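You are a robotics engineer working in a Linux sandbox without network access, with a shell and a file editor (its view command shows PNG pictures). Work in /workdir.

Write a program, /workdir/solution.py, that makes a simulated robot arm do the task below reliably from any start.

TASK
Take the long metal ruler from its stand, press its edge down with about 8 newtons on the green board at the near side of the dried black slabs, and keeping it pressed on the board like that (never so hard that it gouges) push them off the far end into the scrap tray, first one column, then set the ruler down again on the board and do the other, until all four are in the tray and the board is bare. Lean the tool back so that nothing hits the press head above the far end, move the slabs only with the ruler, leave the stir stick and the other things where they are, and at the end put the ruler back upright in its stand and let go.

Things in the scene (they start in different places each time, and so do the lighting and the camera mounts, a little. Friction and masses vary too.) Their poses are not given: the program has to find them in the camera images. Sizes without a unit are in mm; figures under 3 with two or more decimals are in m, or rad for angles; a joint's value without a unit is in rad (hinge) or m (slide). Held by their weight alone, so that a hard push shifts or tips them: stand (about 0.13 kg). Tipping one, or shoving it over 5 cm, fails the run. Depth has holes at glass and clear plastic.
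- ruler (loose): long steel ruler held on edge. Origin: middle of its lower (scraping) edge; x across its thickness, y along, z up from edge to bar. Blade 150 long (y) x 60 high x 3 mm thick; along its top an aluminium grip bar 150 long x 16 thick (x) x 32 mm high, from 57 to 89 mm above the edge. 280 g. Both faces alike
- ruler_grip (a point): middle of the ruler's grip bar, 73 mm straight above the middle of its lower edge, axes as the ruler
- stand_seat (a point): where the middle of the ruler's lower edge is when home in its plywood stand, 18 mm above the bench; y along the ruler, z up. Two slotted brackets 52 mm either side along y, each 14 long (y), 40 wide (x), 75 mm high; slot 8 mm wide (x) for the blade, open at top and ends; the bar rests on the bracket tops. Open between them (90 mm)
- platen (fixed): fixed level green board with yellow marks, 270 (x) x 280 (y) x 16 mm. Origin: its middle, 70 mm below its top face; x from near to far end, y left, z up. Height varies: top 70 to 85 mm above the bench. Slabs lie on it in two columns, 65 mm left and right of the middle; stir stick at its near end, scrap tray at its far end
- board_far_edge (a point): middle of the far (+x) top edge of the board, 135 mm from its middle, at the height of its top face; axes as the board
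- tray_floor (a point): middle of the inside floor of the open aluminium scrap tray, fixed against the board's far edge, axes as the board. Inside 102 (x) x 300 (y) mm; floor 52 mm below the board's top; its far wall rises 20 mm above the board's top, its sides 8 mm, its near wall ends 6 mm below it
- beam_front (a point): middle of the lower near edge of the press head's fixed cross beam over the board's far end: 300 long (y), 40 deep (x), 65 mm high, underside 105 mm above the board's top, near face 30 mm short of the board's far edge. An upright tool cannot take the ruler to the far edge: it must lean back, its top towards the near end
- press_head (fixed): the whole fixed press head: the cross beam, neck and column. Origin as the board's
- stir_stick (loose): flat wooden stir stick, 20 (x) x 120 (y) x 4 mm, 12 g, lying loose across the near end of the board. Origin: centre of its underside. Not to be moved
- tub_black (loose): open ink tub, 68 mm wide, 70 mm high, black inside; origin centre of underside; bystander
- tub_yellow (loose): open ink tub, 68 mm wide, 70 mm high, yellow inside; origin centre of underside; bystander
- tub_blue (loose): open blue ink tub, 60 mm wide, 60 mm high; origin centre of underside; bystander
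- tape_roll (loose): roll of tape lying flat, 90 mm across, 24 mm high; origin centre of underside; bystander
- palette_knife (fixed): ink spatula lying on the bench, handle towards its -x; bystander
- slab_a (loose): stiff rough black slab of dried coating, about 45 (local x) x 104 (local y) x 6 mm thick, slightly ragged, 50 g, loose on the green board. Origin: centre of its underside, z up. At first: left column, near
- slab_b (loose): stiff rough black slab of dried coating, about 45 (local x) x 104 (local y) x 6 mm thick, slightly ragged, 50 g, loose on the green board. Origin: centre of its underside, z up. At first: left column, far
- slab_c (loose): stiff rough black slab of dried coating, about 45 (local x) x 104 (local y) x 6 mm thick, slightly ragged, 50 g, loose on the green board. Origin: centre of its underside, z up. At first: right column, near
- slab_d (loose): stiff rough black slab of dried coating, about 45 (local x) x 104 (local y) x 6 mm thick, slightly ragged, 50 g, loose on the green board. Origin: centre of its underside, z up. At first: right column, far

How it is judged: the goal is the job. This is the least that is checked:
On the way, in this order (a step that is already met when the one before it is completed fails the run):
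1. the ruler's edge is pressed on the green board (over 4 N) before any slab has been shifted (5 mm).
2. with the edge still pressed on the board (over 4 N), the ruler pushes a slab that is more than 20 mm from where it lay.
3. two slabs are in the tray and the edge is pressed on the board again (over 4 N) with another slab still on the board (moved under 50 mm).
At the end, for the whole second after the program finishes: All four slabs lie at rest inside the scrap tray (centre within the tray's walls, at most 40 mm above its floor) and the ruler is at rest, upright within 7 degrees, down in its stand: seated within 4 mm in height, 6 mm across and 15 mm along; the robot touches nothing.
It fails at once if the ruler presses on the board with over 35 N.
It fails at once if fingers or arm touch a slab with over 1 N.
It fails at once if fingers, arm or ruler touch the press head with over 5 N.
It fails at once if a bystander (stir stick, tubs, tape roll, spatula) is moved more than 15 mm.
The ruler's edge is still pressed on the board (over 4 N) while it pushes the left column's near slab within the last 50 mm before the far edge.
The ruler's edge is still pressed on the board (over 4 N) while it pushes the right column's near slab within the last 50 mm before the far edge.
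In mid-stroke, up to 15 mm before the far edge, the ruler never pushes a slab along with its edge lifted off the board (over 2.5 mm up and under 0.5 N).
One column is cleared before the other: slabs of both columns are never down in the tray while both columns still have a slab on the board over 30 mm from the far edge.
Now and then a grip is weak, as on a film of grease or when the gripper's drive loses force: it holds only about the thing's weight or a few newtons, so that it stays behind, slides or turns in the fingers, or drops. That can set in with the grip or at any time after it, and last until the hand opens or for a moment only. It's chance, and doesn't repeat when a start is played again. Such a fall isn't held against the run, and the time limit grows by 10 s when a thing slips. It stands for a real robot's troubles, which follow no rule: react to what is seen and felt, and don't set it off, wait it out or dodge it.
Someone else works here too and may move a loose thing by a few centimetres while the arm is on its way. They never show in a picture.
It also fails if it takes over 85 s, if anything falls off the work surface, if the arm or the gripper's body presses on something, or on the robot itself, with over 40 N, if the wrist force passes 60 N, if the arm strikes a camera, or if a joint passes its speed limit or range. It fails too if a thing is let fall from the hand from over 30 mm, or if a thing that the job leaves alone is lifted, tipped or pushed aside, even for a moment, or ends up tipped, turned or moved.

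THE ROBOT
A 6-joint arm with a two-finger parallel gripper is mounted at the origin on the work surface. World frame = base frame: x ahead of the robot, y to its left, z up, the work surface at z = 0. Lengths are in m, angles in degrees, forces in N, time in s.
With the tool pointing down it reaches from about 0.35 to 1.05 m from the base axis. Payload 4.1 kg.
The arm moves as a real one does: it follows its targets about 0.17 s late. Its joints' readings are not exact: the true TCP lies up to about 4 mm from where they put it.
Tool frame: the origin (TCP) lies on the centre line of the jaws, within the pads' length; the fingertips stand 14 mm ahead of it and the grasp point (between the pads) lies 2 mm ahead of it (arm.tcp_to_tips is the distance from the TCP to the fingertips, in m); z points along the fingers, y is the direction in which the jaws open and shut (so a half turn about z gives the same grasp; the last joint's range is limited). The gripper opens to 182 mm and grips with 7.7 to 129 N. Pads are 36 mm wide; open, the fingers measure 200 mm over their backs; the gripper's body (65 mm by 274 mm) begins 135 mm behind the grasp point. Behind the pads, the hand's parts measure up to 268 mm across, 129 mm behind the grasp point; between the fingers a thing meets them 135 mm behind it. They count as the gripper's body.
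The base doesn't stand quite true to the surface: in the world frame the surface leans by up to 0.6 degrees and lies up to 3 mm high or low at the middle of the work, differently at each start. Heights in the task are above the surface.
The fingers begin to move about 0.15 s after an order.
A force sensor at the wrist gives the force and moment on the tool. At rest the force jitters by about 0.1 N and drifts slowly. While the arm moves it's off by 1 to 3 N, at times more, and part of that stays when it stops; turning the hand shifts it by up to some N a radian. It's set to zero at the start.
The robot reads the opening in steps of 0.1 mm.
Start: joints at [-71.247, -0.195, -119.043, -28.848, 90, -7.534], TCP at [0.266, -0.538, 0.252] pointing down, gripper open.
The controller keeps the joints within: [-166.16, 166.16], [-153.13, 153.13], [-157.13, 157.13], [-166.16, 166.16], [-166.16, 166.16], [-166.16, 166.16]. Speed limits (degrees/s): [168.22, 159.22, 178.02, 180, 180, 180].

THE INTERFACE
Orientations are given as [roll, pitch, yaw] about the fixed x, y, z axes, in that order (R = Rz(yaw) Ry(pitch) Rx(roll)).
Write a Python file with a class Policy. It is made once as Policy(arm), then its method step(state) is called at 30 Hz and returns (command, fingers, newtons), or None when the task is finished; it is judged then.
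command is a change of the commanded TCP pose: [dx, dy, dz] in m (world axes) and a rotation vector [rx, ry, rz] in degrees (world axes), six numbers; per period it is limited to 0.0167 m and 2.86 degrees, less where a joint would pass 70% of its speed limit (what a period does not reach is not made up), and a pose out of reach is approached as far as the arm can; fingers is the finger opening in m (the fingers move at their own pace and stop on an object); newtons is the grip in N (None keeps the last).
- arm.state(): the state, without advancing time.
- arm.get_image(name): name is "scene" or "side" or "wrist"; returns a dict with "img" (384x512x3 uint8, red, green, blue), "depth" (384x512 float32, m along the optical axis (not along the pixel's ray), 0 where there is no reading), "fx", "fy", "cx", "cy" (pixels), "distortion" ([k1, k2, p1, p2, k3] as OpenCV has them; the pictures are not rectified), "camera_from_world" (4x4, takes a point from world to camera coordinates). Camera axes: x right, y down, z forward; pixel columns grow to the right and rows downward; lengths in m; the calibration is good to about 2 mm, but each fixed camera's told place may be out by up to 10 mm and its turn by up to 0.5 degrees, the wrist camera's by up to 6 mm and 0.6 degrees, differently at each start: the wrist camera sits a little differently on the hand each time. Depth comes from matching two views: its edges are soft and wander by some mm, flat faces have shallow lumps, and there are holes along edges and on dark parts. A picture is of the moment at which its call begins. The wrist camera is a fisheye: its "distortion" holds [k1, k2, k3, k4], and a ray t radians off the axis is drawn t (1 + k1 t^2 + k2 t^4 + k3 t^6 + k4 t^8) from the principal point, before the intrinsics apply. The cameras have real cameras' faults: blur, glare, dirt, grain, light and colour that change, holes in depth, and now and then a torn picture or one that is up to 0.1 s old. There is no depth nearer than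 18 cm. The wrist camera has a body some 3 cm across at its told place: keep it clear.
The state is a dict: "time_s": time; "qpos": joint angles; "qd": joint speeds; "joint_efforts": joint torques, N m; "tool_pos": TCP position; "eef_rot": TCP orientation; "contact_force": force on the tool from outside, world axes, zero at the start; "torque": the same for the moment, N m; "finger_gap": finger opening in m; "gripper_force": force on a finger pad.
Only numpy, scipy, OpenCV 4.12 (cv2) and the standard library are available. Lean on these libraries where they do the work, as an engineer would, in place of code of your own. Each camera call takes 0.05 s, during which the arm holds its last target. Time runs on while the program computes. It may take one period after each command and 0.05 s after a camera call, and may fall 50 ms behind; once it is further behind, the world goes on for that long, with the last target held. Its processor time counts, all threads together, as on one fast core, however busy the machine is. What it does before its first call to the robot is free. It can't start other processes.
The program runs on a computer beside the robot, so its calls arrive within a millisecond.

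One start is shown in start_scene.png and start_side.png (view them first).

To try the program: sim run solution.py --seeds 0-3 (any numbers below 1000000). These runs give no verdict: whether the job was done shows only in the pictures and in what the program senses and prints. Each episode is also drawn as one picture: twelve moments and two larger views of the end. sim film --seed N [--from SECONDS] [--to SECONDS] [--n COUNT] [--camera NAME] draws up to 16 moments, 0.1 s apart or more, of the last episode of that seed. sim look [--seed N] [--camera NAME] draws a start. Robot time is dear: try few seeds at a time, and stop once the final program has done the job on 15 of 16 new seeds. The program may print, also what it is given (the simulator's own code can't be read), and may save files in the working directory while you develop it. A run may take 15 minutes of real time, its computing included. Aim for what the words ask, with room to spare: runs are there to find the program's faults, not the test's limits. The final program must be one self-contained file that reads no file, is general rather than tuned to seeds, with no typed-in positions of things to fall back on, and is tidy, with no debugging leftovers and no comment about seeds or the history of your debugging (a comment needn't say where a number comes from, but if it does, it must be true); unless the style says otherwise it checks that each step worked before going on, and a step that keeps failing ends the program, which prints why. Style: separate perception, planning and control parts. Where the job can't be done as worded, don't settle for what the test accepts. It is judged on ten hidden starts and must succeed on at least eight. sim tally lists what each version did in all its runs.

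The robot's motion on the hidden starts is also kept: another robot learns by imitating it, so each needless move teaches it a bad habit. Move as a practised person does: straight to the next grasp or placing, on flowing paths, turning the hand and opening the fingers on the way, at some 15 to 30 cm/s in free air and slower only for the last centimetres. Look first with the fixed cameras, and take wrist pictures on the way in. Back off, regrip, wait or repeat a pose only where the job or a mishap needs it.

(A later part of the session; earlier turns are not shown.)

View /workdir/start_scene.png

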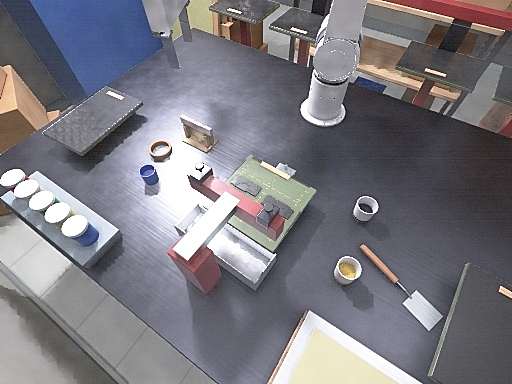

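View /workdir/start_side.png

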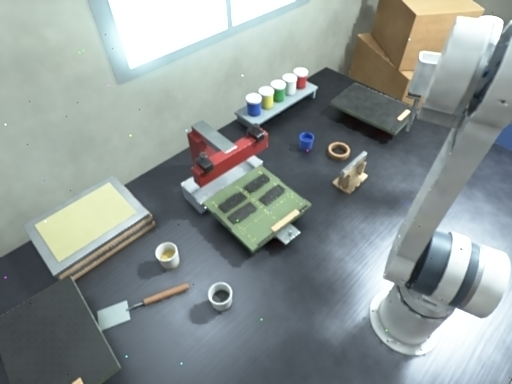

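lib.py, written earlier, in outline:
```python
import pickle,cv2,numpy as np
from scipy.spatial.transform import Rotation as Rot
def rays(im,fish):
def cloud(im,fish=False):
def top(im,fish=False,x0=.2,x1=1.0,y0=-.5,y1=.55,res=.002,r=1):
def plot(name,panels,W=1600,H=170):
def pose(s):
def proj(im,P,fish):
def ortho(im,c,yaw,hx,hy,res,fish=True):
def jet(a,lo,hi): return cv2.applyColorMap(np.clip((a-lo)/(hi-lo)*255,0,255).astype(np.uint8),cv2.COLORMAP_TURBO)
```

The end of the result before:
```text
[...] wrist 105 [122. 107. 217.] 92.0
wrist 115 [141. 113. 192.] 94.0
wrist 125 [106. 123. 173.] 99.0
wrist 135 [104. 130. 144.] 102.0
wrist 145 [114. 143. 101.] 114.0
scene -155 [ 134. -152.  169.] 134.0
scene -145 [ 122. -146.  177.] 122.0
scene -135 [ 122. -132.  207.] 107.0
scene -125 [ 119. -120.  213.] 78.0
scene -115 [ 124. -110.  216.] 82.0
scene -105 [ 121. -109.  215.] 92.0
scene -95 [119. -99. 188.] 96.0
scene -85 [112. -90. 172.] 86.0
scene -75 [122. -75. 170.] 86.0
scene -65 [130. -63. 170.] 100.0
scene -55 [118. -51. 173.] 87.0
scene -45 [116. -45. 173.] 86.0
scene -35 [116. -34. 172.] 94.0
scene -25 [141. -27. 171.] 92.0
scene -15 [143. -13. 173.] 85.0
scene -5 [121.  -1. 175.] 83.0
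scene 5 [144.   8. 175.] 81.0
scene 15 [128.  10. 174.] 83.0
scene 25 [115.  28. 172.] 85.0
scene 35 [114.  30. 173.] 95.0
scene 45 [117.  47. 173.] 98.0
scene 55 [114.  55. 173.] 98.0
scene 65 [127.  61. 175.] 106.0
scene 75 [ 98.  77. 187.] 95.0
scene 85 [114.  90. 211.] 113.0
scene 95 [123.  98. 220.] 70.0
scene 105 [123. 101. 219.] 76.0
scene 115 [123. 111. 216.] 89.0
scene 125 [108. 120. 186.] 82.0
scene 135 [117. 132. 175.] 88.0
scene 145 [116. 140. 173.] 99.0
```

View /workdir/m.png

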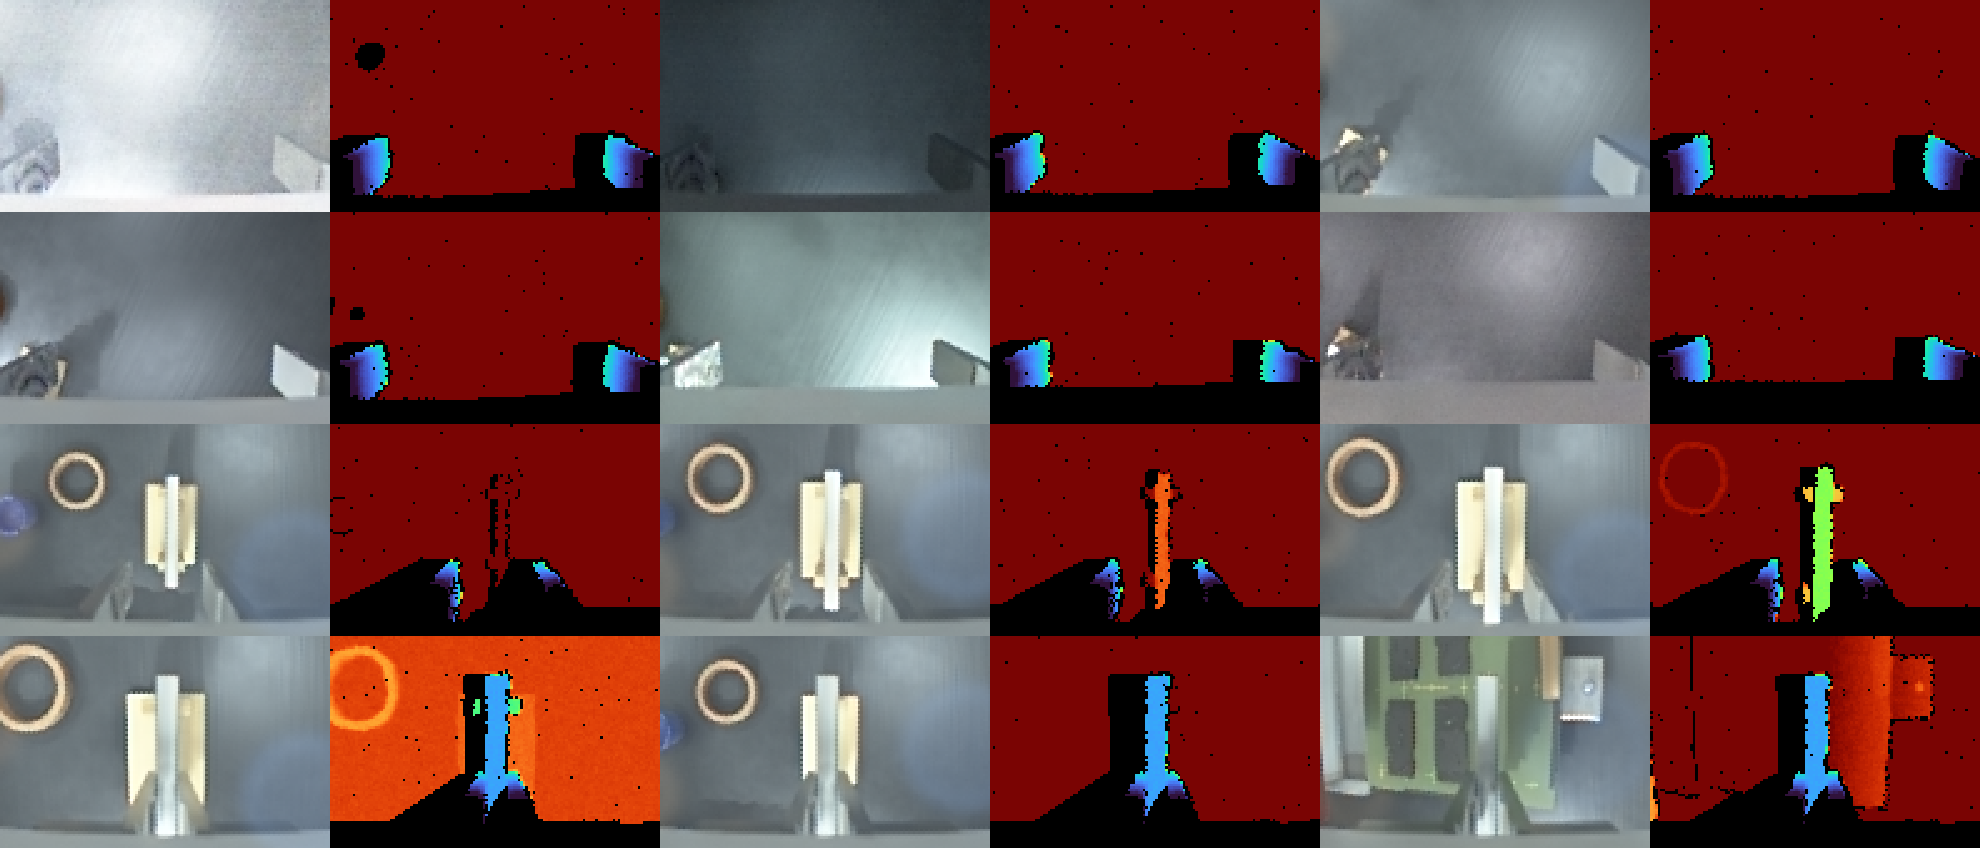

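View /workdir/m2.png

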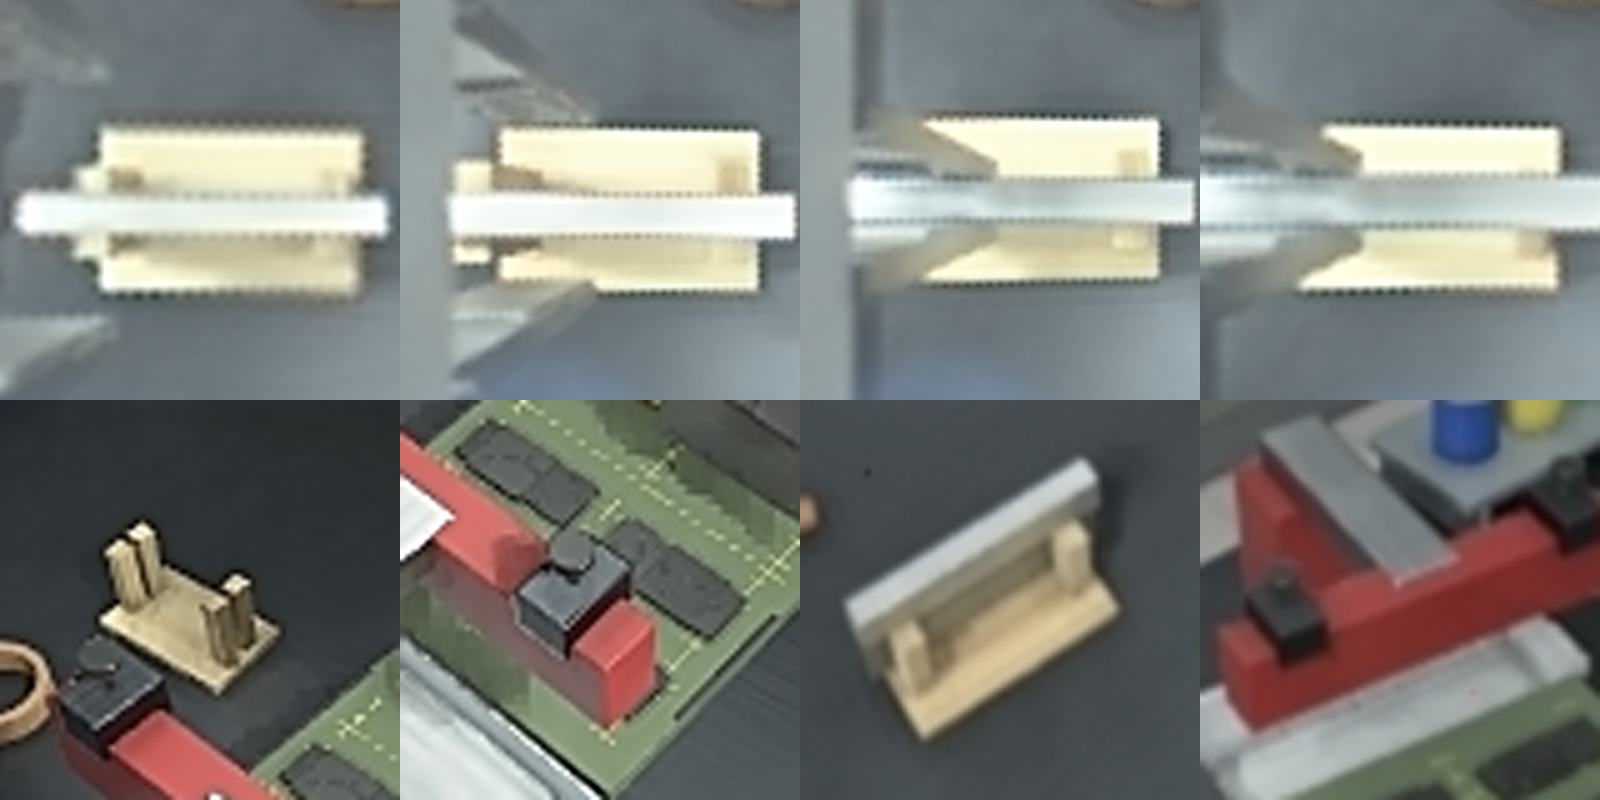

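```bash
cd /workdir; cat > solution.py <<'E'
"""Scrape four dried slabs off a press board into its tray with a ruler, then put the ruler back.

A pose is [x, y, z, yaw, lean, roll] in metres and radians. Its axes are those of the ruler: x across
the blade, y along it, z up; a positive lean tips the top towards -x. The hand's pose has its origin
at the TCP and the axes of a ruler held squarely, so the jaws shut along its x.
"""
from collections import deque, namedtuple

import cv2
import numpy as np
from scipy import ndimage
from scipy.interpolate import BSpline, RectBivariateSpline
from scipy.optimize import minimize
from scipy.spatial.transform import Rotation

cv2.setNumThreads(1)

# Sizes of the things
RULER_LENGTH, RULER_HEIGHT, GRIP_HEIGHT, BAR_THICKNESS = 0.150, 0.089, 0.073, 0.016
SEAT_HEIGHT, BRACKET_HEIGHT = 0.018, 0.075
SLOT_DEPTH = BRACKET_HEIGHT - SEAT_HEIGHT
STAND_BASE, STAND_BASE_HEIGHT = np.array([0.080, 0.130]), 0.012
BOARD = np.array([0.270, 0.280])
SLAB_THICKNESS = 0.006

# The robot
PERIOD = 1 / 30
MAX_STEP = 0.016
SHOULDER_HEIGHT, ARM_OFFSET, WRIST_LINK, TOOL_LENGTH = 0.3116, 0.0787, 0.2227, 0.3015
LEAST_REACH = 0.195                 # shoulder to wrist, with the elbow 3 degrees from its limit
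TOOL_IN_HAND = Rotation.from_euler("xyz", [180, 0, -90], degrees=True)
SQUARE_GRIP = np.array([0, 0, -GRIP_HEIGHT - 0.002, 0, 0, 0])

# The job
OPENING, GRIP_FORCE, PRESS_FORCE = 0.070, 90.0, 8.0
START_LEAN, END_LEAN = np.radians(15), np.radians(38)
STROKE_END = BOARD[0] / 2 - 0.006
TRAVEL_SPEED, STROKE_SPEED = 0.28, 0.05
TRIES = 4


class Failure(Exception):
    """The job cannot go on."""


class Dropped(Exception):
    """The ruler is no longer between the fingers."""


# ---------------------------------------------------------------------------------------- geometry

def make_pose(x=0.0, y=0.0, z=0.0, yaw=0.0, lean=0.0, roll=0.0):
    return np.array([x, y, z, yaw, lean, roll], float)


def rotation(pose):
    return Rotation.from_euler("ZYX", pose[3:] * [1, -1, 1])


def pose_from(position, turn):
    return np.r_[position, turn.as_euler("ZYX") * [1, -1, 1]]


def to_world(pose, points):
    return points @ rotation(pose).as_matrix().T + pose[:3]


def to_local(pose, points):
    return (points - pose[:3]) @ rotation(pose).as_matrix()


def compose(outer, inner):
    return pose_from(to_world(outer, inner[:3]), rotation(outer) * rotation(inner))


def inverse(pose):
    return pose_from(to_local(pose, np.zeros(3)), rotation(pose).inv())


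def raised(pose, height):
    return pose + make_pose(z=height)


def wrap(angle, period):
    return (angle + period / 2) % period - period / 2


def hand_pose(state):
    tool = Rotation.from_euler("xyz", state["eef_rot"], degrees=True)
    return pose_from(state["tool_pos"], tool * TOOL_IN_HAND.inv())


# -------------------------------------------------------------------------------------- perception

Box = namedtuple("Box", "near right far left")      # extent of a thing in the board's frame


class Camera:
    """One camera's lens model, and the source of its views."""

    def __init__(self, arm, name):
        self.arm, self.name = arm, name
        self.lens = cv2.fisheye if name == "wrist" else cv2
        self.mount_error = np.zeros(3)
        self.matrix = self.distortion = self.rays = None

    def look(self):
        state = self.arm.state()
        shot = self.arm.get_image(self.name)
        if self.rays is None:
            self.matrix = np.array([[shot["fx"], 0, shot["cx"]], [0, shot["fy"], shot["cy"]], [0, 0, 1]])
            self.distortion = np.array(shot["distortion"], float)
            pixels = np.indices(shot["depth"].shape, float)[::-1].reshape(2, 1, -1).T.copy()
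            flat = self.lens.undistortPoints(pixels, self.matrix, self.distortion)[:, 0]
            self.rays = np.c_[flat, np.ones(len(flat))].astype(np.float32)
        return View(self, shot, state)

    def project(self, points):
        zero = np.zeros(3)
        return self.lens.projectPoints(points.reshape(-1, 1, 3), zero, zero, self.matrix, self.distortion)[0][:, 0]


class View:
    """A picture, with its depth as world points and their heights above the bench."""

    def __init__(self, camera, shot, state):
        self.camera, self.image = camera, shot["img"]
        self.hand, self.gap = hand_pose(state), state["finger_gap"]
        placement = np.linalg.inv(shot["camera_from_world"])
        self.axes = placement[:3, :3]
        self.origin = placement[:3, 3] + rotation(self.hand).apply(camera.mount_error)
        depth = shot["depth"].ravel()
        pixels = np.flatnonzero(depth > 0)
        points = (camera.rays[pixels] * depth[pixels, None]) @ self.axes.T + self.origin
        x, y, z = points.T
        in_reach = (x > 0.12) & (x * x + y * y < 1.0) & (np.abs(y) < 0.7) & (z > -0.04)
        self.pixels, self.points = pixels[in_reach], points[in_reach]
        self.bench = fit_bench(self.points[::9])
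        self.heights = self.points[:, 2] - self.bench_at(self.points)

    def bench_at(self, points):
        return points[..., :2] @ self.bench[:2] + self.bench[2]

    def top_view(self, pose, half_size, cell):
        """The picture laid flat on a pose's xy plane (rows along x), and which cells the hand leaves visible."""
        knots = [np.linspace(-half, half, 9) for half in half_size]
        cells = [np.arange(-half, half + cell / 2, cell) for half in half_size]
        points = to_world(pose, np.stack(np.meshgrid(*knots, 0.0, indexing="ij"), -1).reshape(-1, 3))

        def spread(values):
            return RectBivariateSpline(*knots, values.reshape(9, 9))(*cells).astype(np.float32)

        columns, rows = map(spread, self.camera.project((points - self.origin) @ self.axes).T)
        flat = cv2.remap(self.image, columns, rows, cv2.INTER_LINEAR).astype(np.float32)
        if self.camera.name != "wrist":
            return flat, np.ones(rows.shape, bool)
        # The bar, the fingers and the gripper's body, as outlines in the plane of the bar's top.
        eye = to_local(self.hand, self.origin)
        sight = to_local(self.hand, points) - eye
        crossing = eye + sight * (SQUARE_GRIP[2] + RULER_HEIGHT - eye[2]) / sight[:, 2:]
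        across, along = np.abs(spread(crossing[:, 0])), spread(crossing[:, 1])
        hidden = (across < 0.011) & (along > -0.085) | (across < 0.026 + 0.55 * along) | (along > 0.005)
        return flat, ~hidden


def fit_bench(points):
    """Coefficients of the plane z = a x + b y + c through the points near z = 0."""
    terms = np.c_[points[:, :2], np.ones(len(points))]
    plane = np.zeros(3)
    for tolerance in (0.03, 0.012, 0.005):
        close = np.abs(points[:, 2] - terms @ plane) < tolerance
        if close.sum() > 50:
            plane = np.linalg.lstsq(terms[close], points[close, 2], rcond=None)[0]
    return plane


def clusters(points, cell, least):
    """Groups of at least `least` points that hang together seen from above."""
    if len(points) < least:
        return []
    index = ((points[:, :2] - points[:, :2].min(0)) / cell).astype(int)
    grid = np.zeros(index.max(0) + 1, bool)
    grid[tuple(index.T)] = True
    labels = ndimage.label(grid, np.ones((3, 3)))[0][tuple(index.T)]
    return [points[labels == label] for label in np.flatnonzero(np.bincount(labels) >= least)]


def fit_line(points):
    """A point on, and the direction of, the line through 2-D points with strays among them."""
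    line = cv2.fitLine(np.float32(points * 1000), cv2.DIST_HUBER, 8, 0.01, 0.001).ravel().astype(float)
    return line[2:] / 1000, wrap(np.arctan2(line[1], line[0]), np.pi)


def greenness(colours):
    return colours @ np.float32([-0.5, 1, -0.5]) / (colours.mean(-1) + 10)


def woodiness(colours):
    return colours @ np.float32([1.1, 0.2, -0.9])


def match_rectangle(view, guess, size, feature, span, swing, cell):
    """The pose, within span and swing of the guess, of a rectangle inside which `feature` is high."""
    half_size = np.ceil((size / 2 + span + 0.015) / cell) * cell
    flat, visible = view.top_view(guess, half_size, cell)
    smooth = cv2.GaussianBlur(feature(flat), (0, 0), 0.002 / cell)
    visible = cv2.erode(np.float32(visible), np.ones((5, 5), np.uint8))
    field = np.dstack([*np.gradient(smooth), np.ones_like(smooth)]) * visible[..., None]
    strong = np.percentile(np.abs(field[..., :2]), 99.5) + 1e-9
    inward = np.array([[1], [-1], [1j], [-1j]])             # the plane as complex numbers
    square = -inward * (1 + 1j * np.linspace(-0.92, 0.92, 24))
    outline = (square.real * size[0] + 1j * square.imag * size[1]) / 2

    def side_strengths(trials, stride=1):
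        x, y, yaw = np.atleast_2d(trials).T[..., None, None]
        spots = (outline[:, ::stride] * np.exp(1j * yaw) + x + half_size[0] + 1j * (y + half_size[1])) / cell
        table = spots.reshape(len(spots), -1)
        found = cv2.remap(field, np.float32(table.imag), np.float32(table.real), cv2.INTER_LINEAR)
        total = np.ones(spots.shape[2], np.float32) @ found.reshape(*spots.shape, 3)
        normals = (inward * np.exp(1j * yaw))[..., 0]
        rise = total[..., 0] * normals.real + total[..., 1] * normals.imag
        return np.maximum(rise, 0) / np.maximum(total[..., 2], 6 / stride) / strong

    def cost(trials, stride=1):
        return -np.log(side_strengths(trials, stride) + 0.15).sum(-1)

    shifts = np.arange(-span, span + 1e-6, 0.004)
    turns = np.linspace(-swing, swing, 2 * int(swing * size.max() / 0.009) + 3)
    trials = np.stack(np.meshgrid(shifts, shifts, turns), -1).reshape(-1, 3)
    start = trials[cost(trials, 3).argmin()]
    simplex = start + np.vstack([np.zeros(3), np.diag([0.002, 0.002, 0.015])])
    best = minimize(lambda trial: cost(trial)[0], start, method="Nelder-Mead",
                    options=dict(initial_simplex=simplex, xatol=2e-4, fatol=1e-3, maxfev=120)).x
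    if np.sort(side_strengths(best)[0])[1] < 0.2:
        return None
    return compose(guess, make_pose(best[0], best[1], yaw=best[2]))


def find_mount_error(view):
    """How far the wrist camera sits from its told place, judged by where it sees the open fingers."""
    local = to_local(view.hand, view.points)
    pads = local[(np.abs(local[:, 2] - 0.009) < 0.021) & (np.abs(local[:, 1]) < 0.04)]
    faces = [pads[np.abs(pads[:, 0] - side * view.gap / 2) < 0.02] for side in (-1, 1)]
    if min(map(len, faces)) < 60:
        return None
    across = np.mean([np.median(face[:, 0]) for face in faces])
    along = np.mean([np.percentile(face[:, 1], 10) for face in faces]) + 0.016
    return -np.array([across, along, 0])


def find_board(view):
    """Rough pose of the board's top face: a green plate of the right size with the beam over its far end."""
    colours = cv2.blur(view.image, (3, 3)).reshape(-1, 3)
    neutral = np.median(greenness(colours[view.pixels[np.abs(view.heights) < 0.005][::9]]))
    level = np.abs(view.heights - 0.078) < 0.016
    green = view.points[level][greenness(colours[view.pixels[level]]) > neutral + 0.05]
    overhead = view.points[np.abs(view.heights - 0.22) < 0.04, :2]
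    best, most = None, 30
    for plate in clusters(green, 0.01, 500):
        top = np.median(plate[:, 2])
        plate = plate[np.abs(plate[:, 2] - top) < 0.005]
        centre, size, angle = cv2.minAreaRect(np.float32(plate[:, :2]))
        beam = overhead[np.linalg.norm(overhead - centre, axis=1) < 0.2] - centre
        if np.abs(size - BOARD).max() < 0.05 and len(beam) > most:
            ahead = np.arctan2(*beam.mean(0)[::-1])
            best, most = make_pose(*centre, top, ahead + wrap(np.radians(angle) - ahead, np.pi / 2)), len(beam)
    return best


def refine_board(view, guess):
    """The board's pose from the outline of its green."""
    local = to_local(guess, view.points)
    face = local[(np.abs(local) < [0.12, 0.125, 0.02]).all(1), 2]
    if len(face) < 300:
        return None
    guess = raised(guess, np.percentile(face, 38))          # below the median, as slabs cover a quarter of it
    return match_rectangle(view, guess, BOARD, greenness, span=0.024, swing=0.04, cell=0.002)


def find_things_on_board(view, board):
    """The slabs (neither green nor wood) and the visible pieces of the stir stick, as two lists of boxes."""
    cell, half_size = 0.002, BOARD / 2 - 0.004
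    flat, visible = view.top_view(raised(board, SLAB_THICKNESS / 2), half_size, cell)
    flat = cv2.GaussianBlur(flat, (0, 0), 1)
    paint = np.median(flat[visible], axis=0)
    tint = np.log((flat + 5) / (paint + 5))
    wood = (tint[..., 0] - tint[..., 1] > 0.12) & (tint[..., 0] > 0.2)
    slab = (greenness(flat) < 0.55 * greenness(paint)) & (tint[..., 1] < -0.08)

    def boxes(mask, least):
        kernel = np.ones(2 * np.int32(np.array(least) / cell / 2) + 1, np.uint8)
        solid = cv2.morphologyEx(np.uint8(mask & visible), cv2.MORPH_OPEN, kernel, borderValue=0)
        return [Box(*(np.array([x.start, y.start, x.stop, y.stop]) - 0.5) * cell - np.tile(half_size, 2))
                for x, y in ndimage.find_objects(ndimage.label(solid)[0])]

    return boxes(slab, (0.022, 0.04)), boxes(wood, (0.008, 0.02))


def find_upright_ruler(view):
    """Pose of the ruler standing at the stand's height, from the top of its bar."""
    on_bar = np.abs(view.heights - SEAT_HEIGHT - RULER_HEIGHT) < (0.011 if view.camera.name == "wrist" else 0.02)
    points = view.points[on_bar]
    local = np.abs(to_local(view.hand, points))
    on_finger = (np.abs(local[:, 0] - view.gap / 2 - 0.006) < 0.012) & (local[:, 1] < 0.026) & (local[:, 2] < 0.035)
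    for bar in sorted(clusters(points[~on_finger], 0.008, 50), key=len, reverse=True):
        middle, direction = fit_line(bar[:, :2])
        pose = make_pose(*middle, np.percentile(bar[:, 2], 60) - RULER_HEIGHT, wrap(direction + np.pi / 2, np.pi))
        across, along, _ = to_local(pose, bar).T
        first, last = np.percentile(along, [1, 99])
        if across.std() > 0.009 or not 0.07 < last - first < 0.18:
            continue
        if view.camera.name == "wrist":                     # the gripper's body hides the other end
            return compose(pose, make_pose(y=first + RULER_LENGTH / 2))
        if last - first > 0.115:
            return compose(pose, make_pose(y=(first + last) / 2))
    return None


def find_seat(view, guess):
    """Pose of the stand's seat, from the outline of its plywood base."""
    base = make_pose(*guess[:2], view.bench_at(guess) + STAND_BASE_HEIGHT, guess[3])
    base = match_rectangle(view, base, STAND_BASE, woodiness, span=0.052, swing=0.2, cell=0.0015)
    return None if base is None else make_pose(*base[:2], guess[2], base[3])


def find_grip(view):
    """Pose of the held ruler in the hand, from the top of its bar beside the fingers."""
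    local = to_local(view.hand, view.points)
    bar = local[(np.abs(local - [0, -0.075, 0]) < [0.005, 0.05, 0.05]).all(1), 1:]
    bar = max(clusters(bar, 0.004, 20), key=len, default=None)
    if bar is None:
        return None
    middle, roll = fit_line(bar)
    top = make_pose(0, *middle, roll=roll)
    end = np.percentile((bar - middle) @ [np.cos(roll), np.sin(roll)], 2)
    return compose(top, make_pose(0, end + RULER_LENGTH / 2, -RULER_HEIGHT))


class Track:
    """A pose known from repeated sightings: their recent median, eased in so that paths to it stay smooth."""

    def __init__(self, pose):
        self.best, self.easing, self.pose = pose.copy(), pose.copy(), pose.copy()
        self.sightings = deque(maxlen=3)

    def add(self, sighting):
        if sighting is not None:
            self.sightings.append(sighting)
            self.best = np.median(self.sightings, axis=0)

    def ease(self, dt):
        share = 1 - np.exp(-dt / 0.08)
        self.easing += share * (self.best - self.easing)
        self.pose += share * (self.easing - self.pose)

    def settled(self, tolerance):
        return len(self.sightings) > 1 and np.linalg.norm((self.sightings[-1] - self.pose)[:2]) < tolerance


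# ---------------------------------------------------------------------------------------- planning

def hand_for(ruler, grip=SQUARE_GRIP):
    return compose(ruler, inverse(grip))


def reach(hand):
    """Distance from the shoulder to the first wrist joint, which fixes the elbow's angle."""
    axis = rotation(hand).apply([0, 0, 1])
    centre = hand[:3] + TOOL_LENGTH * axis
    heading = np.arctan2(centre[1], centre[0]) - np.arcsin(min(1, ARM_OFFSET / np.hypot(*centre[:2])))
    sideways = np.array([-np.sin(heading), np.cos(heading), 0])
    link = np.cross(sideways, axis)
    wrist = centre - WRIST_LINK * link / np.linalg.norm(link) - ARM_OFFSET * sideways
    return np.linalg.norm(wrist - [0, 0, SHOULDER_HEIGHT])


def round_the_base(start, end):
    """A corner half way that keeps a long move clear of the robot's own base."""
    middle = (start + end) / 2
    wanted = 0.85 * min(np.hypot(*start[:2]), np.hypot(*end[:2]))
    middle[:2] *= max(1, wanted / np.hypot(*middle[:2]))
    return middle


def column(slabs, side):
    return [slab for slab in slabs if max(side * slab.left, side * slab.right) > 0.05]


def plan_landing(slabs, sticks, side):
    """Where on the board to set the ruler down for one column: behind its slabs, clear of everything else."""
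    own, others = column(slabs, side), column(slabs, -side)
    if not own:
        return None
    lane = 0.066
    for slab in others:
        if slab not in own:
            lane = max(lane, max(side * slab.left, side * slab.right) + 0.010 + RULER_LENGTH / 2)
    first = min(slab.near for slab in own)
    behind = max([stick.far for stick in sticks if stick.far < first], default=-BOARD[0] / 2)
    return make_pose(max(first - 0.028, (first + behind) / 2), side * lane)


class Stroke:
    """The ruler's way along a column.

    The elbow cannot fold far enough for the full lean at the near end, so the lean grows along the way.
    That also keeps the big joints turning one way, which spares the press their sticking at reversals.
    """

    def __init__(self, board, landing):
        self.board, self.start, self.lane = board.copy(), landing[0], landing[1]
        leans = np.array([START_LEAN, 0])
        reaches = [reach(hand_for(compose(board, landing + make_pose(lean=lean)))) for lean in leans]
        under_beam = np.interp(self.start, [-0.02, STROKE_END], [0, END_LEAN])
        self.first_lean = max(np.interp(LEAST_REACH, reaches, leans), under_beam)

    def ruler(self, x, height=0.0, roll=0.0):
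        done = (x - self.start) / (STROKE_END - self.start)
        lean = self.first_lean + (END_LEAN - self.first_lean) * done * (0.55 + 0.45 * done)
        level = compose(self.board, make_pose(x, self.lane, height, roll=roll))
        return compose(level, make_pose(lean=lean))

    def glide(self):
        return [self.ruler(self.start - back, height) for back, height in ((0.03, 0.05), (0.016, 0.02), (0, 0.004))]

    def retreat(self):
        return [self.ruler(STROKE_END - back, height) for back, height in ((0.012, 0.012), (0.07, 0.03))]


# ----------------------------------------------------------------------------------------- control

class Controller:
    """Turns poses and paths into commands. Its motions are generators that yield one command a period."""

    def __init__(self, state):
        self.state, self.dt = state, PERIOD
        self.target = hand_pose(state)
        self.opening, self.holding = OPENING, False
        self.speed = 0.0
        self.wrenches = deque(maxlen=10)

    def sense(self, state):
        self.dt = np.clip(state["time_s"] - self.state["time_s"], PERIOD, 2.5 * PERIOD)
        self.state = state
        self.wrenches.append(np.r_[state["contact_force"], state["torque"]])

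    @property
    def time(self):
        return self.state["time_s"]

    @property
    def hand(self):
        return hand_pose(self.state)

    def steady_wrench(self):
        return np.mean(self.wrenches, axis=0)

    def command(self, pose):
        if self.holding and self.state["finger_gap"] < BAR_THICKNESS / 2:
            self.holding = False
            raise Dropped
        shift = pose[:3] - self.target[:3]
        turn = (rotation(pose) * rotation(self.target).inv()).as_rotvec()
        share = 1 / max(1, np.linalg.norm(shift) / MAX_STEP, np.linalg.norm(turn) / np.radians(2.6))
        self.target = pose_from(self.target[:3] + share * shift,
                                Rotation.from_rotvec(share * turn) * rotation(self.target))
        return share * np.r_[shift, np.degrees(turn)], self.opening, GRIP_FORCE

    def wait(self, seconds, until=lambda: False):
        end = self.time + seconds
        self.speed = 0.0
        while self.time < end and not until():
            yield self.command(self.target)

    def follow(self, corners, speed=TRAVEL_SPEED, end_speed=0.0, watch=None):
        """Flow along a curve shaped by corners(), which may shift on the way.

        watch(distance left) is called every period; if it answers True the move breaks off and returns False.
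        """
        start = self.target
        count = len(corners()) + 1
        degree = min(2, count - 1)
        knots = np.r_[np.zeros(degree), np.linspace(0, 1, count - degree + 1), np.ones(degree)]
        samples = np.linspace(0, 1, 200)
        progress = 0.0
        while progress < 1:
            curve = BSpline(knots, np.vstack([start, *corners()]), degree)
            steps = np.diff(curve(samples), axis=0) * [1, 1, 1, 0.25, 0.3, 0.3]
            lengths = np.linalg.norm(steps, axis=1) + 1e-9
            marks = np.r_[0, np.cumsum(lengths)]
            here = np.interp(progress, samples, marks)
            bends = np.linalg.norm(np.diff(steps / lengths[:, None], axis=0), axis=1) / lengths[1:]
            allowed = np.r_[speed ** 2, 0.8 / (bends + 1e-6) + 0.02 ** 2, max(end_speed, 0.004) ** 2]
            braking = np.sqrt((allowed + 0.6 * (marks - here))[marks >= here].min())
            arriving = max(end_speed, 0.01) + 5 * (marks[-1] - here)
            self.speed = min(speed, braking, arriving, self.speed + 0.6 * self.dt)
            progress = np.interp(here + min(self.speed * self.dt, MAX_STEP), marks, samples)
            yield self.command(curve(progress))
            if watch and watch(marks[-1] - here):
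                self.speed = 0.0
                return False
        self.speed = end_speed
        return True

    def move(self, *corners, **options):
        return (yield from self.follow(lambda: corners, **options))

    def close(self, width):
        """Shut the fingers; True if they have stopped on something of this width."""
        self.opening = 0.0
        gaps = deque(maxlen=3)

        def stopped():
            gaps.append(self.state["finger_gap"])
            return len(gaps) == 3 and np.ptp(gaps) < 0.0003 and gaps[-1] < width + 0.003

        yield from self.wait(1.5, stopped)
        self.holding = abs(self.state["finger_gap"] - width) < 0.003
        return self.holding

    def release(self, opening=OPENING):
        self.opening, self.holding = opening, False
        clear = min(opening - 0.002, self.state["finger_gap"] + 0.008)
        yield from self.wait(1.5, lambda: self.state["finger_gap"] > clear)

    def lower(self, corners, speed, end_speed, free):
        """Follow a path down; on meeting something, ease off at once and return False."""
        arrived = yield from self.follow(corners, speed, end_speed, lambda _: self.wrenches[-1][2] - free[2] > 3.5)
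        if not arrived:
            yield self.command(raised(self.target, self.hand[2] - self.target[2] + 0.0005))
        return arrived

    def scrape(self, stroke, grip, x, height):
        """Press the edge on the board and push on from x. Returns the x reached, short of the end after a slip."""
        free = self.steady_wrench()
        pressed, speed, roll, error = False, 0.006, 0.0, PRESS_FORCE
        creep_end = x + 0.010
        levels = deque(maxlen=20)
        floor = -0.010
        while x < STROKE_END:
            load = self.wrenches[-1] - free
            change = 0.6 * (PRESS_FORCE - load[2] - error)
            error += change
            height -= 0.00004 * change + 0.00045 * error * self.dt
            level = to_local(stroke.board, compose(self.hand, grip)[:3])[2]
            if not pressed and error < 2:
                pressed, floor = True, level - 0.007
            if pressed:
                levels.append(level)
                speed = min(STROKE_SPEED, speed + 0.05 * self.dt, 0.008 + np.sqrt(0.1 * (STROKE_END - x)))
            elif x > creep_end:
                speed = 0.0
            if level < floor or pressed and level < levels[0] - 0.0025:
                break
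            if np.linalg.norm(load[:3]) > 28:
                raise Failure("the ruler is blocked on the board")
            x = min(STROKE_END, x + speed * self.dt)
            yield self.command(hand_for(stroke.ruler(x, height, roll), grip))
        self.speed = 0.0
        return x


# -------------------------------------------------------------------------------------------- task

class Job:
    """The steps of the job, each checked before the next."""

    def __init__(self, arm, control):
        self.control = control
        self.wrist = Camera(arm, "wrist")
        self.fixed = [Camera(arm, "side"), Camera(arm, "scene")]
        self.board = self.seat = self.landing = None
        self.grip = Track(SQUARE_GRIP)
        self.slabs, self.sticks = [], []
        self.way_out = []               # ruler poses by which the next move leaves the present place
        self.next_glance = 0.0

    def ease_tracks(self):
        for track in (self.board, self.seat, self.landing, self.grip):
            if track:
                track.ease(self.control.dt)

    def glance(self, interval=0.2):
        """A wrist view, unless one was taken a moment ago."""
        if self.control.time < self.next_glance:
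            return None
        self.next_glance = self.control.time + interval
        return self.wrist.look()

    def run(self):
        self.calibrate()
        self.survey()
        yield from self.take_ruler()
        for _ in range(2 + TRIES):
            if not self.slabs:
                break
            yield from self.clear_column(1 if column(self.slabs, 1) else -1)
        yield from self.put_back()

    def calibrate(self):
        errors = []
        for _ in range(2 * TRIES):
            error = find_mount_error(self.wrist.look())
            if error is not None:
                errors.append(error)
            if len(errors) == 3:
                self.wrist.mount_error = np.median(errors, axis=0)
                return
        raise Failure("the wrist camera does not see the fingers")

    def survey(self):
        """Find the board, the slabs and the ruler with the fixed cameras."""
        for _ in range(TRIES):
            views = [camera.look() for camera in self.fixed]
            boards = [pose for pose in map(find_board, views) if pose is not None]
            rulers = [pose for pose in map(find_upright_ruler, views) if pose is not None]
            board = refine_board(views[0], boards[0]) if boards else None
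            if board is not None and rulers:
                self.slabs, self.sticks = find_things_on_board(views[0], board)
                self.board, self.seat = Track(np.mean(boards, axis=0)), Track(np.mean(rulers, axis=0))
                if self.slabs:
                    return
        raise Failure("the board, the slabs or the ruler cannot be found")

    def take_ruler(self):
        control, ruler = self.control, self.seat
        start = control.target

        def corners():
            grasp = hand_for(ruler.pose)
            return [round_the_base(start, raised(grasp, 0.16)), raised(grasp, 0.15), raised(grasp, 0.06), grasp]

        def watch(left):
            view = left < 0.17 and self.glance()
            if view:
                ruler.add(find_upright_ruler(view))

        yield from control.follow(corners, watch=watch)
        yield from control.close(BAR_THICKNESS)
        view = self.wrist.look()
        self.grip = Track(find_grip(view) * [1, 1, 1, 1, 1, 0])
        self.seat = Track(compose(control.target, self.grip.pose))
        find_seat(view, self.seat.pose)
        self.way_out = [raised(self.seat.pose, height) for height in (0.03, 0.14)]

    def clear_column(self, side):
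        control = self.control
        self.landing = Track(plan_landing(self.slabs, self.sticks, side))

        def corners():
            glide = Stroke(self.board.pose, self.landing.pose).glide()
            return [hand_for(pose, self.grip.pose) for pose in self.way_out + glide]

        def watch(left):
            view = 0.008 < left < 0.13 and self.glance()
            if view:
                find_grip(view)
                board = refine_board(view, self.board.best)
                if board is not None:
                    self.board.add(board)
                    self.landing.add(plan_landing(*find_things_on_board(view, board), side))

        yield from control.follow(corners, end_speed=0.008, watch=watch)
        stroke = Stroke(self.board.pose, self.landing.pose)
        x = yield from control.scrape(stroke, self.grip.pose.copy(), stroke.start, 0.004)
        if x < STROKE_END:
            raise Failure("slip")
        yield from control.wait(0.1)
        view = self.wrist.look()
        refine_board(view, stroke.board)
        self.slabs, self.sticks = find_things_on_board(view, stroke.board)
        self.way_out = stroke.retreat()

    def put_back(self):
        control, seat = self.control, self.seat

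        def above(height):
            return hand_for(raised(seat.pose, height), self.grip.pose)

        def corners():
            over = compose(self.board.pose, make_pose(-0.05, 0.3 * to_local(self.board.pose, seat.pose[:3])[1] - 0.04, 0.06, lean=0.15))
            return [hand_for(pose, self.grip.pose) for pose in self.way_out + [over]] + [above(0.13), above(SLOT_DEPTH + 0.005)]

        def watch(left):
            view = left < 0.08 and self.glance(0.15)
            if view:
                find_grip(view)
                seat.add(find_seat(view, seat.best))

        yield from control.follow(corners, end_speed=0.015, watch=watch)
        free = control.steady_wrench()
        if not (yield from control.lower(lambda: [above(SLOT_DEPTH - 0.006)], 0.015, 0.015, free)):
            raise Failure("missed slot")
        yield from control.lower(lambda: [above(0)], 0.1, 0.0, free)
        yield from control.release()
        yield from control.move(raised(control.target, 0.06))
        view = self.wrist.look()
        find_upright_ruler(view)
        find_seat(view, seat.best)


class Policy:
    def __init__(self, arm):
        self.control = Controller(arm.state())
        self.job = Job(arm, self.control)
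        self.commands = self.job.run()

    def step(self, state):
        self.control.sense(state)
        self.job.ease_tracks()
        try:
            return next(self.commands, None)
        except Failure as reason:
            print(f"Stopped: {reason}")
            return None
E
cat > harness.py <<'E'

# ---- development harness
import pickle as _pk, time as _tm, traceback as _tb, os as _os
np.set_printoptions(precision=4,suppress=True,linewidth=200)
_S={'t':0,'f':None,'buf':[]}
def _rec(*a):
    _S['buf'].append(a)
    if _S['f']:
        for b in _S['buf']: _pk.dump(b,_S['f'])
        _S['f'].flush();_S['buf'].clear()
def _wrap(n):
    f=globals()[n]
    def g(v,*a,**k):
        t=_tm.process_time();r=f(v,*a,**k);_rec('call',getattr(v,'t',_S['t']),n,getattr(getattr(v,'camera',0),'name',''),r,_tm.process_time()-t,a);return r
    globals()[n]=g
for _n in [n for n in globals() if n.startswith('find_') or n=='refine_board']: _wrap(_n)
class _Arm:
    def __init__(s,a): s.a=a;s.state=a.state
    def get_image(s,n):
        st=s.a.state();im=s.a.get_image(n);_S['t']=st['time_s']
        if n=='side' and not _S['f']:
            k="%08d"%int(abs(im['camera_from_world'][0][3])*1e8);print('KEY',k);_S['f']=open('/workdir/data/k_%s.pkl'%k,'wb')
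        _rec('img',st,n,im);return im
_P=Policy
def _hook(p,st,r,tag): return r
class Policy(_P):
    def __init__(s,arm): super().__init__(_Arm(arm))
    def step(s,st):
        t=_tm.process_time()
        try: r=super().step(st)
        except Exception: print(_tb.format_exc());r=None
        g=s.commands;tag=[]
        while g is not None: tag.append(g.gi_code.co_name);g=g.gi_yieldfrom
        tag='/'.join(tag[1:])
        _rec('st',st,s.control.target.copy(),tag,_tm.process_time()-t)
        return r if r is None else _hook(s,st,r,tag)
E
cat > go.sh <<'E'
#!/bin/bash
cd /workdir; cat solution.py harness.py $2 > dev.py; sim run dev.py --seeds $1 > run.log
awk '/^seed [0-9]+:/{s=$2;sub(":","",s)} /KEY/{system("mv data/k_"$2".pkl data/r"s".pkl")}' run.log; grep -v -e KEY -e printed: run.log | sed 's/(forces smoothed.*limit)//'
E
chmod +x go.sh
cat >> lib.py <<'E'
def load(n):
    f=open(f'data/r{n}.pkl','rb');o=[]
    try:
        while 1:o.append(U(f).load())
    except EOFError:return o
class U(pickle.Unpickler):
    def find_class(s,m,n):
        if n=='Box':
            import solution;return solution.Box
        return super().find_class(m,n)
E
sed -i "s/,'name',''),r,/,'name',''),([[tuple(b) for b in x] for x in r] if isinstance(r,tuple) else r),/" harness.py
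cat > an.py <<'E'
from lib import *
import sys,solution as S
L=load(sys.argv[1]);last=None
def f(r):
    if r is None:return None
    if isinstance(r,list):return [(np.array(x)*1e3).round().astype(int).tolist() for x in r]
    r=np.array(r)
    if r.shape not in((6,),(3,)):return r.shape
    return np.r_[r[:3]*1e3,np.degrees(r[3:])].round(1)
for e in L:
    if e[0]=='call':print('   %.2f'%e[1],e[2],e[3],f(e[4]),'%dms'%(e[5]*1e3))
    if e[0]=='st' and e[3]!=last:last=e[3];print('%.2f'%e[1]['time_s'],last,f(e[2]),f(S.hand_pose(e[1])))
s=[e for e in L if e[0]=='st'];t=np.array([e[1]['time_s'] for e in s]);g=lambda k:np.array([e[1][k] for e in s]);C=np.array([e[2] for e in s])
P=g('tool_pos');err=P-np.array([np.interp(t-.17,t,C[:,i]) for i in range(3)]).T
print('q range',g('qpos').min(0).round(),g('qpos').max(0).round())
plot('m.png',[('F',t,g('contact_force')),('T',t,g('torque')),('err mm',t,err*1e3),('speed',t,np.linalg.norm(np.gradient(P,t,axis=0),axis=1)),('qd234',t,np.clip(g('qd')[:,1:4],-20,20)),('gap,grip',t,np.c_[np.minimum(g('finger_gap')*1e3,100),g('gripper_force')]),('cpu',t,[min(e[4],.15) for e in s])],W=1900)
E
./go.sh 2; python3 an.py 2
```

View /workdir/m.png

```text
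seed 2: ran (8.22 s)
  peaks : {'wrist_N': 37.71, 'joint_speed': 0.3}
    Stopped: slip
seed 2 drawn, picture: /workdir/pics/film_8_2.png
1 run
   0.00 find_mount_error wrist [ 0.4 -3.2 -0. ] 0ms
   0.05 find_mount_error wrist [ 0.4 -2.9 -0. ] 0ms
   0.10 find_mount_error wrist [ 0.3 -3.1 -0. ] 0ms
   0.20 find_board side [586.4  -9.3  78.2  -7.7   0.    0. ] 4ms
   0.20 find_board scene [568.7  -9.9  74.1  -6.8   0.    0. ] 4ms
   0.20 find_upright_ruler side [ 442.2 -334.7    1.9   -1.6   -0.     0. ] 4ms
   0.20 find_upright_ruler scene [ 431.3 -336.9   -2.2   -3.3   -0.     0. ] 0ms
   0.20 refine_board side [575.6   0.2  78.1  -7.7  -0.    0. ] 14ms
   0.20 find_things_on_board side [[[-14, -117, 20, -31], [-12, 9, 26, 101], [56, -115, 92, -29], [64, 9, 104, 101]], [[-126, -115, -100, 5]]] 3ms
0.00 take_ruler/follow [ 266.  -537.   251.7   26.2    0.     0.1] [ 265.6 -537.5  251.8   26.3    0.     0.1]
   1.38 find_upright_ruler wrist [ 429.2 -341.3   17.8   -3.6   -0.     0. ] 0ms
   1.60 find_upright_ruler wrist [ 430.8 -341.1   18.    -3.9   -0.     0. ] 3ms
   1.82 find_upright_ruler wrist [ 431.3 -340.    18.    -4.6   -0.     0. ] 0ms
   2.03 find_upright_ruler wrist [ 431.2 -341.8   17.8   -4.2   -0.     0. ] 0ms
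   2.25 find_upright_ruler wrist [ 431.1 -339.2   17.5   -4.5   -0.     0. ] 0ms
   2.47 find_upright_ruler wrist [ 431.  -340.2   17.5   -3.8   -0.     0. ] 0ms
2.58 take_ruler/close/wait [ 431.2 -340.2   92.7   -4.3   -0.     0. ] [ 432.1 -342.4   98.7   -4.4    0.1   -0.1]
   3.08 find_grip wrist [  0.    1.  -76.7   0.   -0.    0.2] 0ms
   3.08 find_seat wrist [ 431.6 -341.7   16.    -4.3    0.     0. ] 11ms
3.08 clear_column/follow [ 431.2 -340.2   93.4   -4.3   -0.     0. ] [ 431.8 -340.6   94.    -4.3    0.1   -0.1]
   5.07 find_grip wrist [  0.    1.8 -76.2   0.   -0.    0.7] 3ms
   5.07 refine_board wrist [567.2 -21.4  84.5  -8.6  -0.    0. ] 7ms
   5.07 find_things_on_board wrist [[[-22, -109, 12, -17], [46, -105, 82, -15]], [[-132, -107, -106, 9]]] 4ms
   5.28 find_grip wrist [  0.    1.6 -76.4   0.   -0.    0.5] 3ms
   5.28 refine_board wrist [568.2 -21.6  84.4  -8.6  -0.    0. ] 11ms
   5.28 find_things_on_board wrist [[[-22, -109, 12, -17], [46, -105, 82, -15], [54, 23, 86, 71]], [[-132, -107, -108, 15]]] 3ms
   5.50 find_grip wrist [  0.    0.9 -76.7   0.   -0.    0.1] 3ms
   5.50 refine_board wrist [568.4 -21.   84.4  -9.7  -0.    0. ] 7ms
   5.50 find_things_on_board wrist [[[-22, -109, 12, -19], [-22, 21, 10, 71], [48, -103, 82, -15], [54, 23, 86, 101]], [[-132, -107, -106, 11]]] 4ms
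   5.72 find_grip wrist [  0.    1.8 -76.4   0.   -0.    0.7] 4ms
   5.72 refine_board wrist [571.7 -18.5  84.5 -10.1  -0.    0. ] 11ms
   5.72 find_things_on_board wrist [[[56, -109, 82, -61]], [[-128, -109, -110, -53]]] 8ms
   5.93 find_grip wrist [  0.    1.6 -76.2   0.   -0.    0.6] 3ms
   5.93 refine_board wrist [570.6 -20.4  84.6 -10.5  -0.    0. ] 14ms
   5.93 find_things_on_board wrist [[[-26, -111, 14, -25], [44, -105, 84, -13], [48, 21, 84, 115]], [[-132, -111, -106, 7]]] 3ms
6.22 clear_column/scrape [579.4  48.  162.8 -10.   15.    0. ] [555.9  50.6 164.7  -9.6  14.7  -0.2]
6.92  [593.3  45.5 162.2 -10.   17.2   0. ] [583.1  49.3 161.   -9.8  15.9  -0.1]
q range [ -71.  -16. -147.  -75.   88.   -8.] [  -2.   11. -119.  -29.   92.   98.]
```

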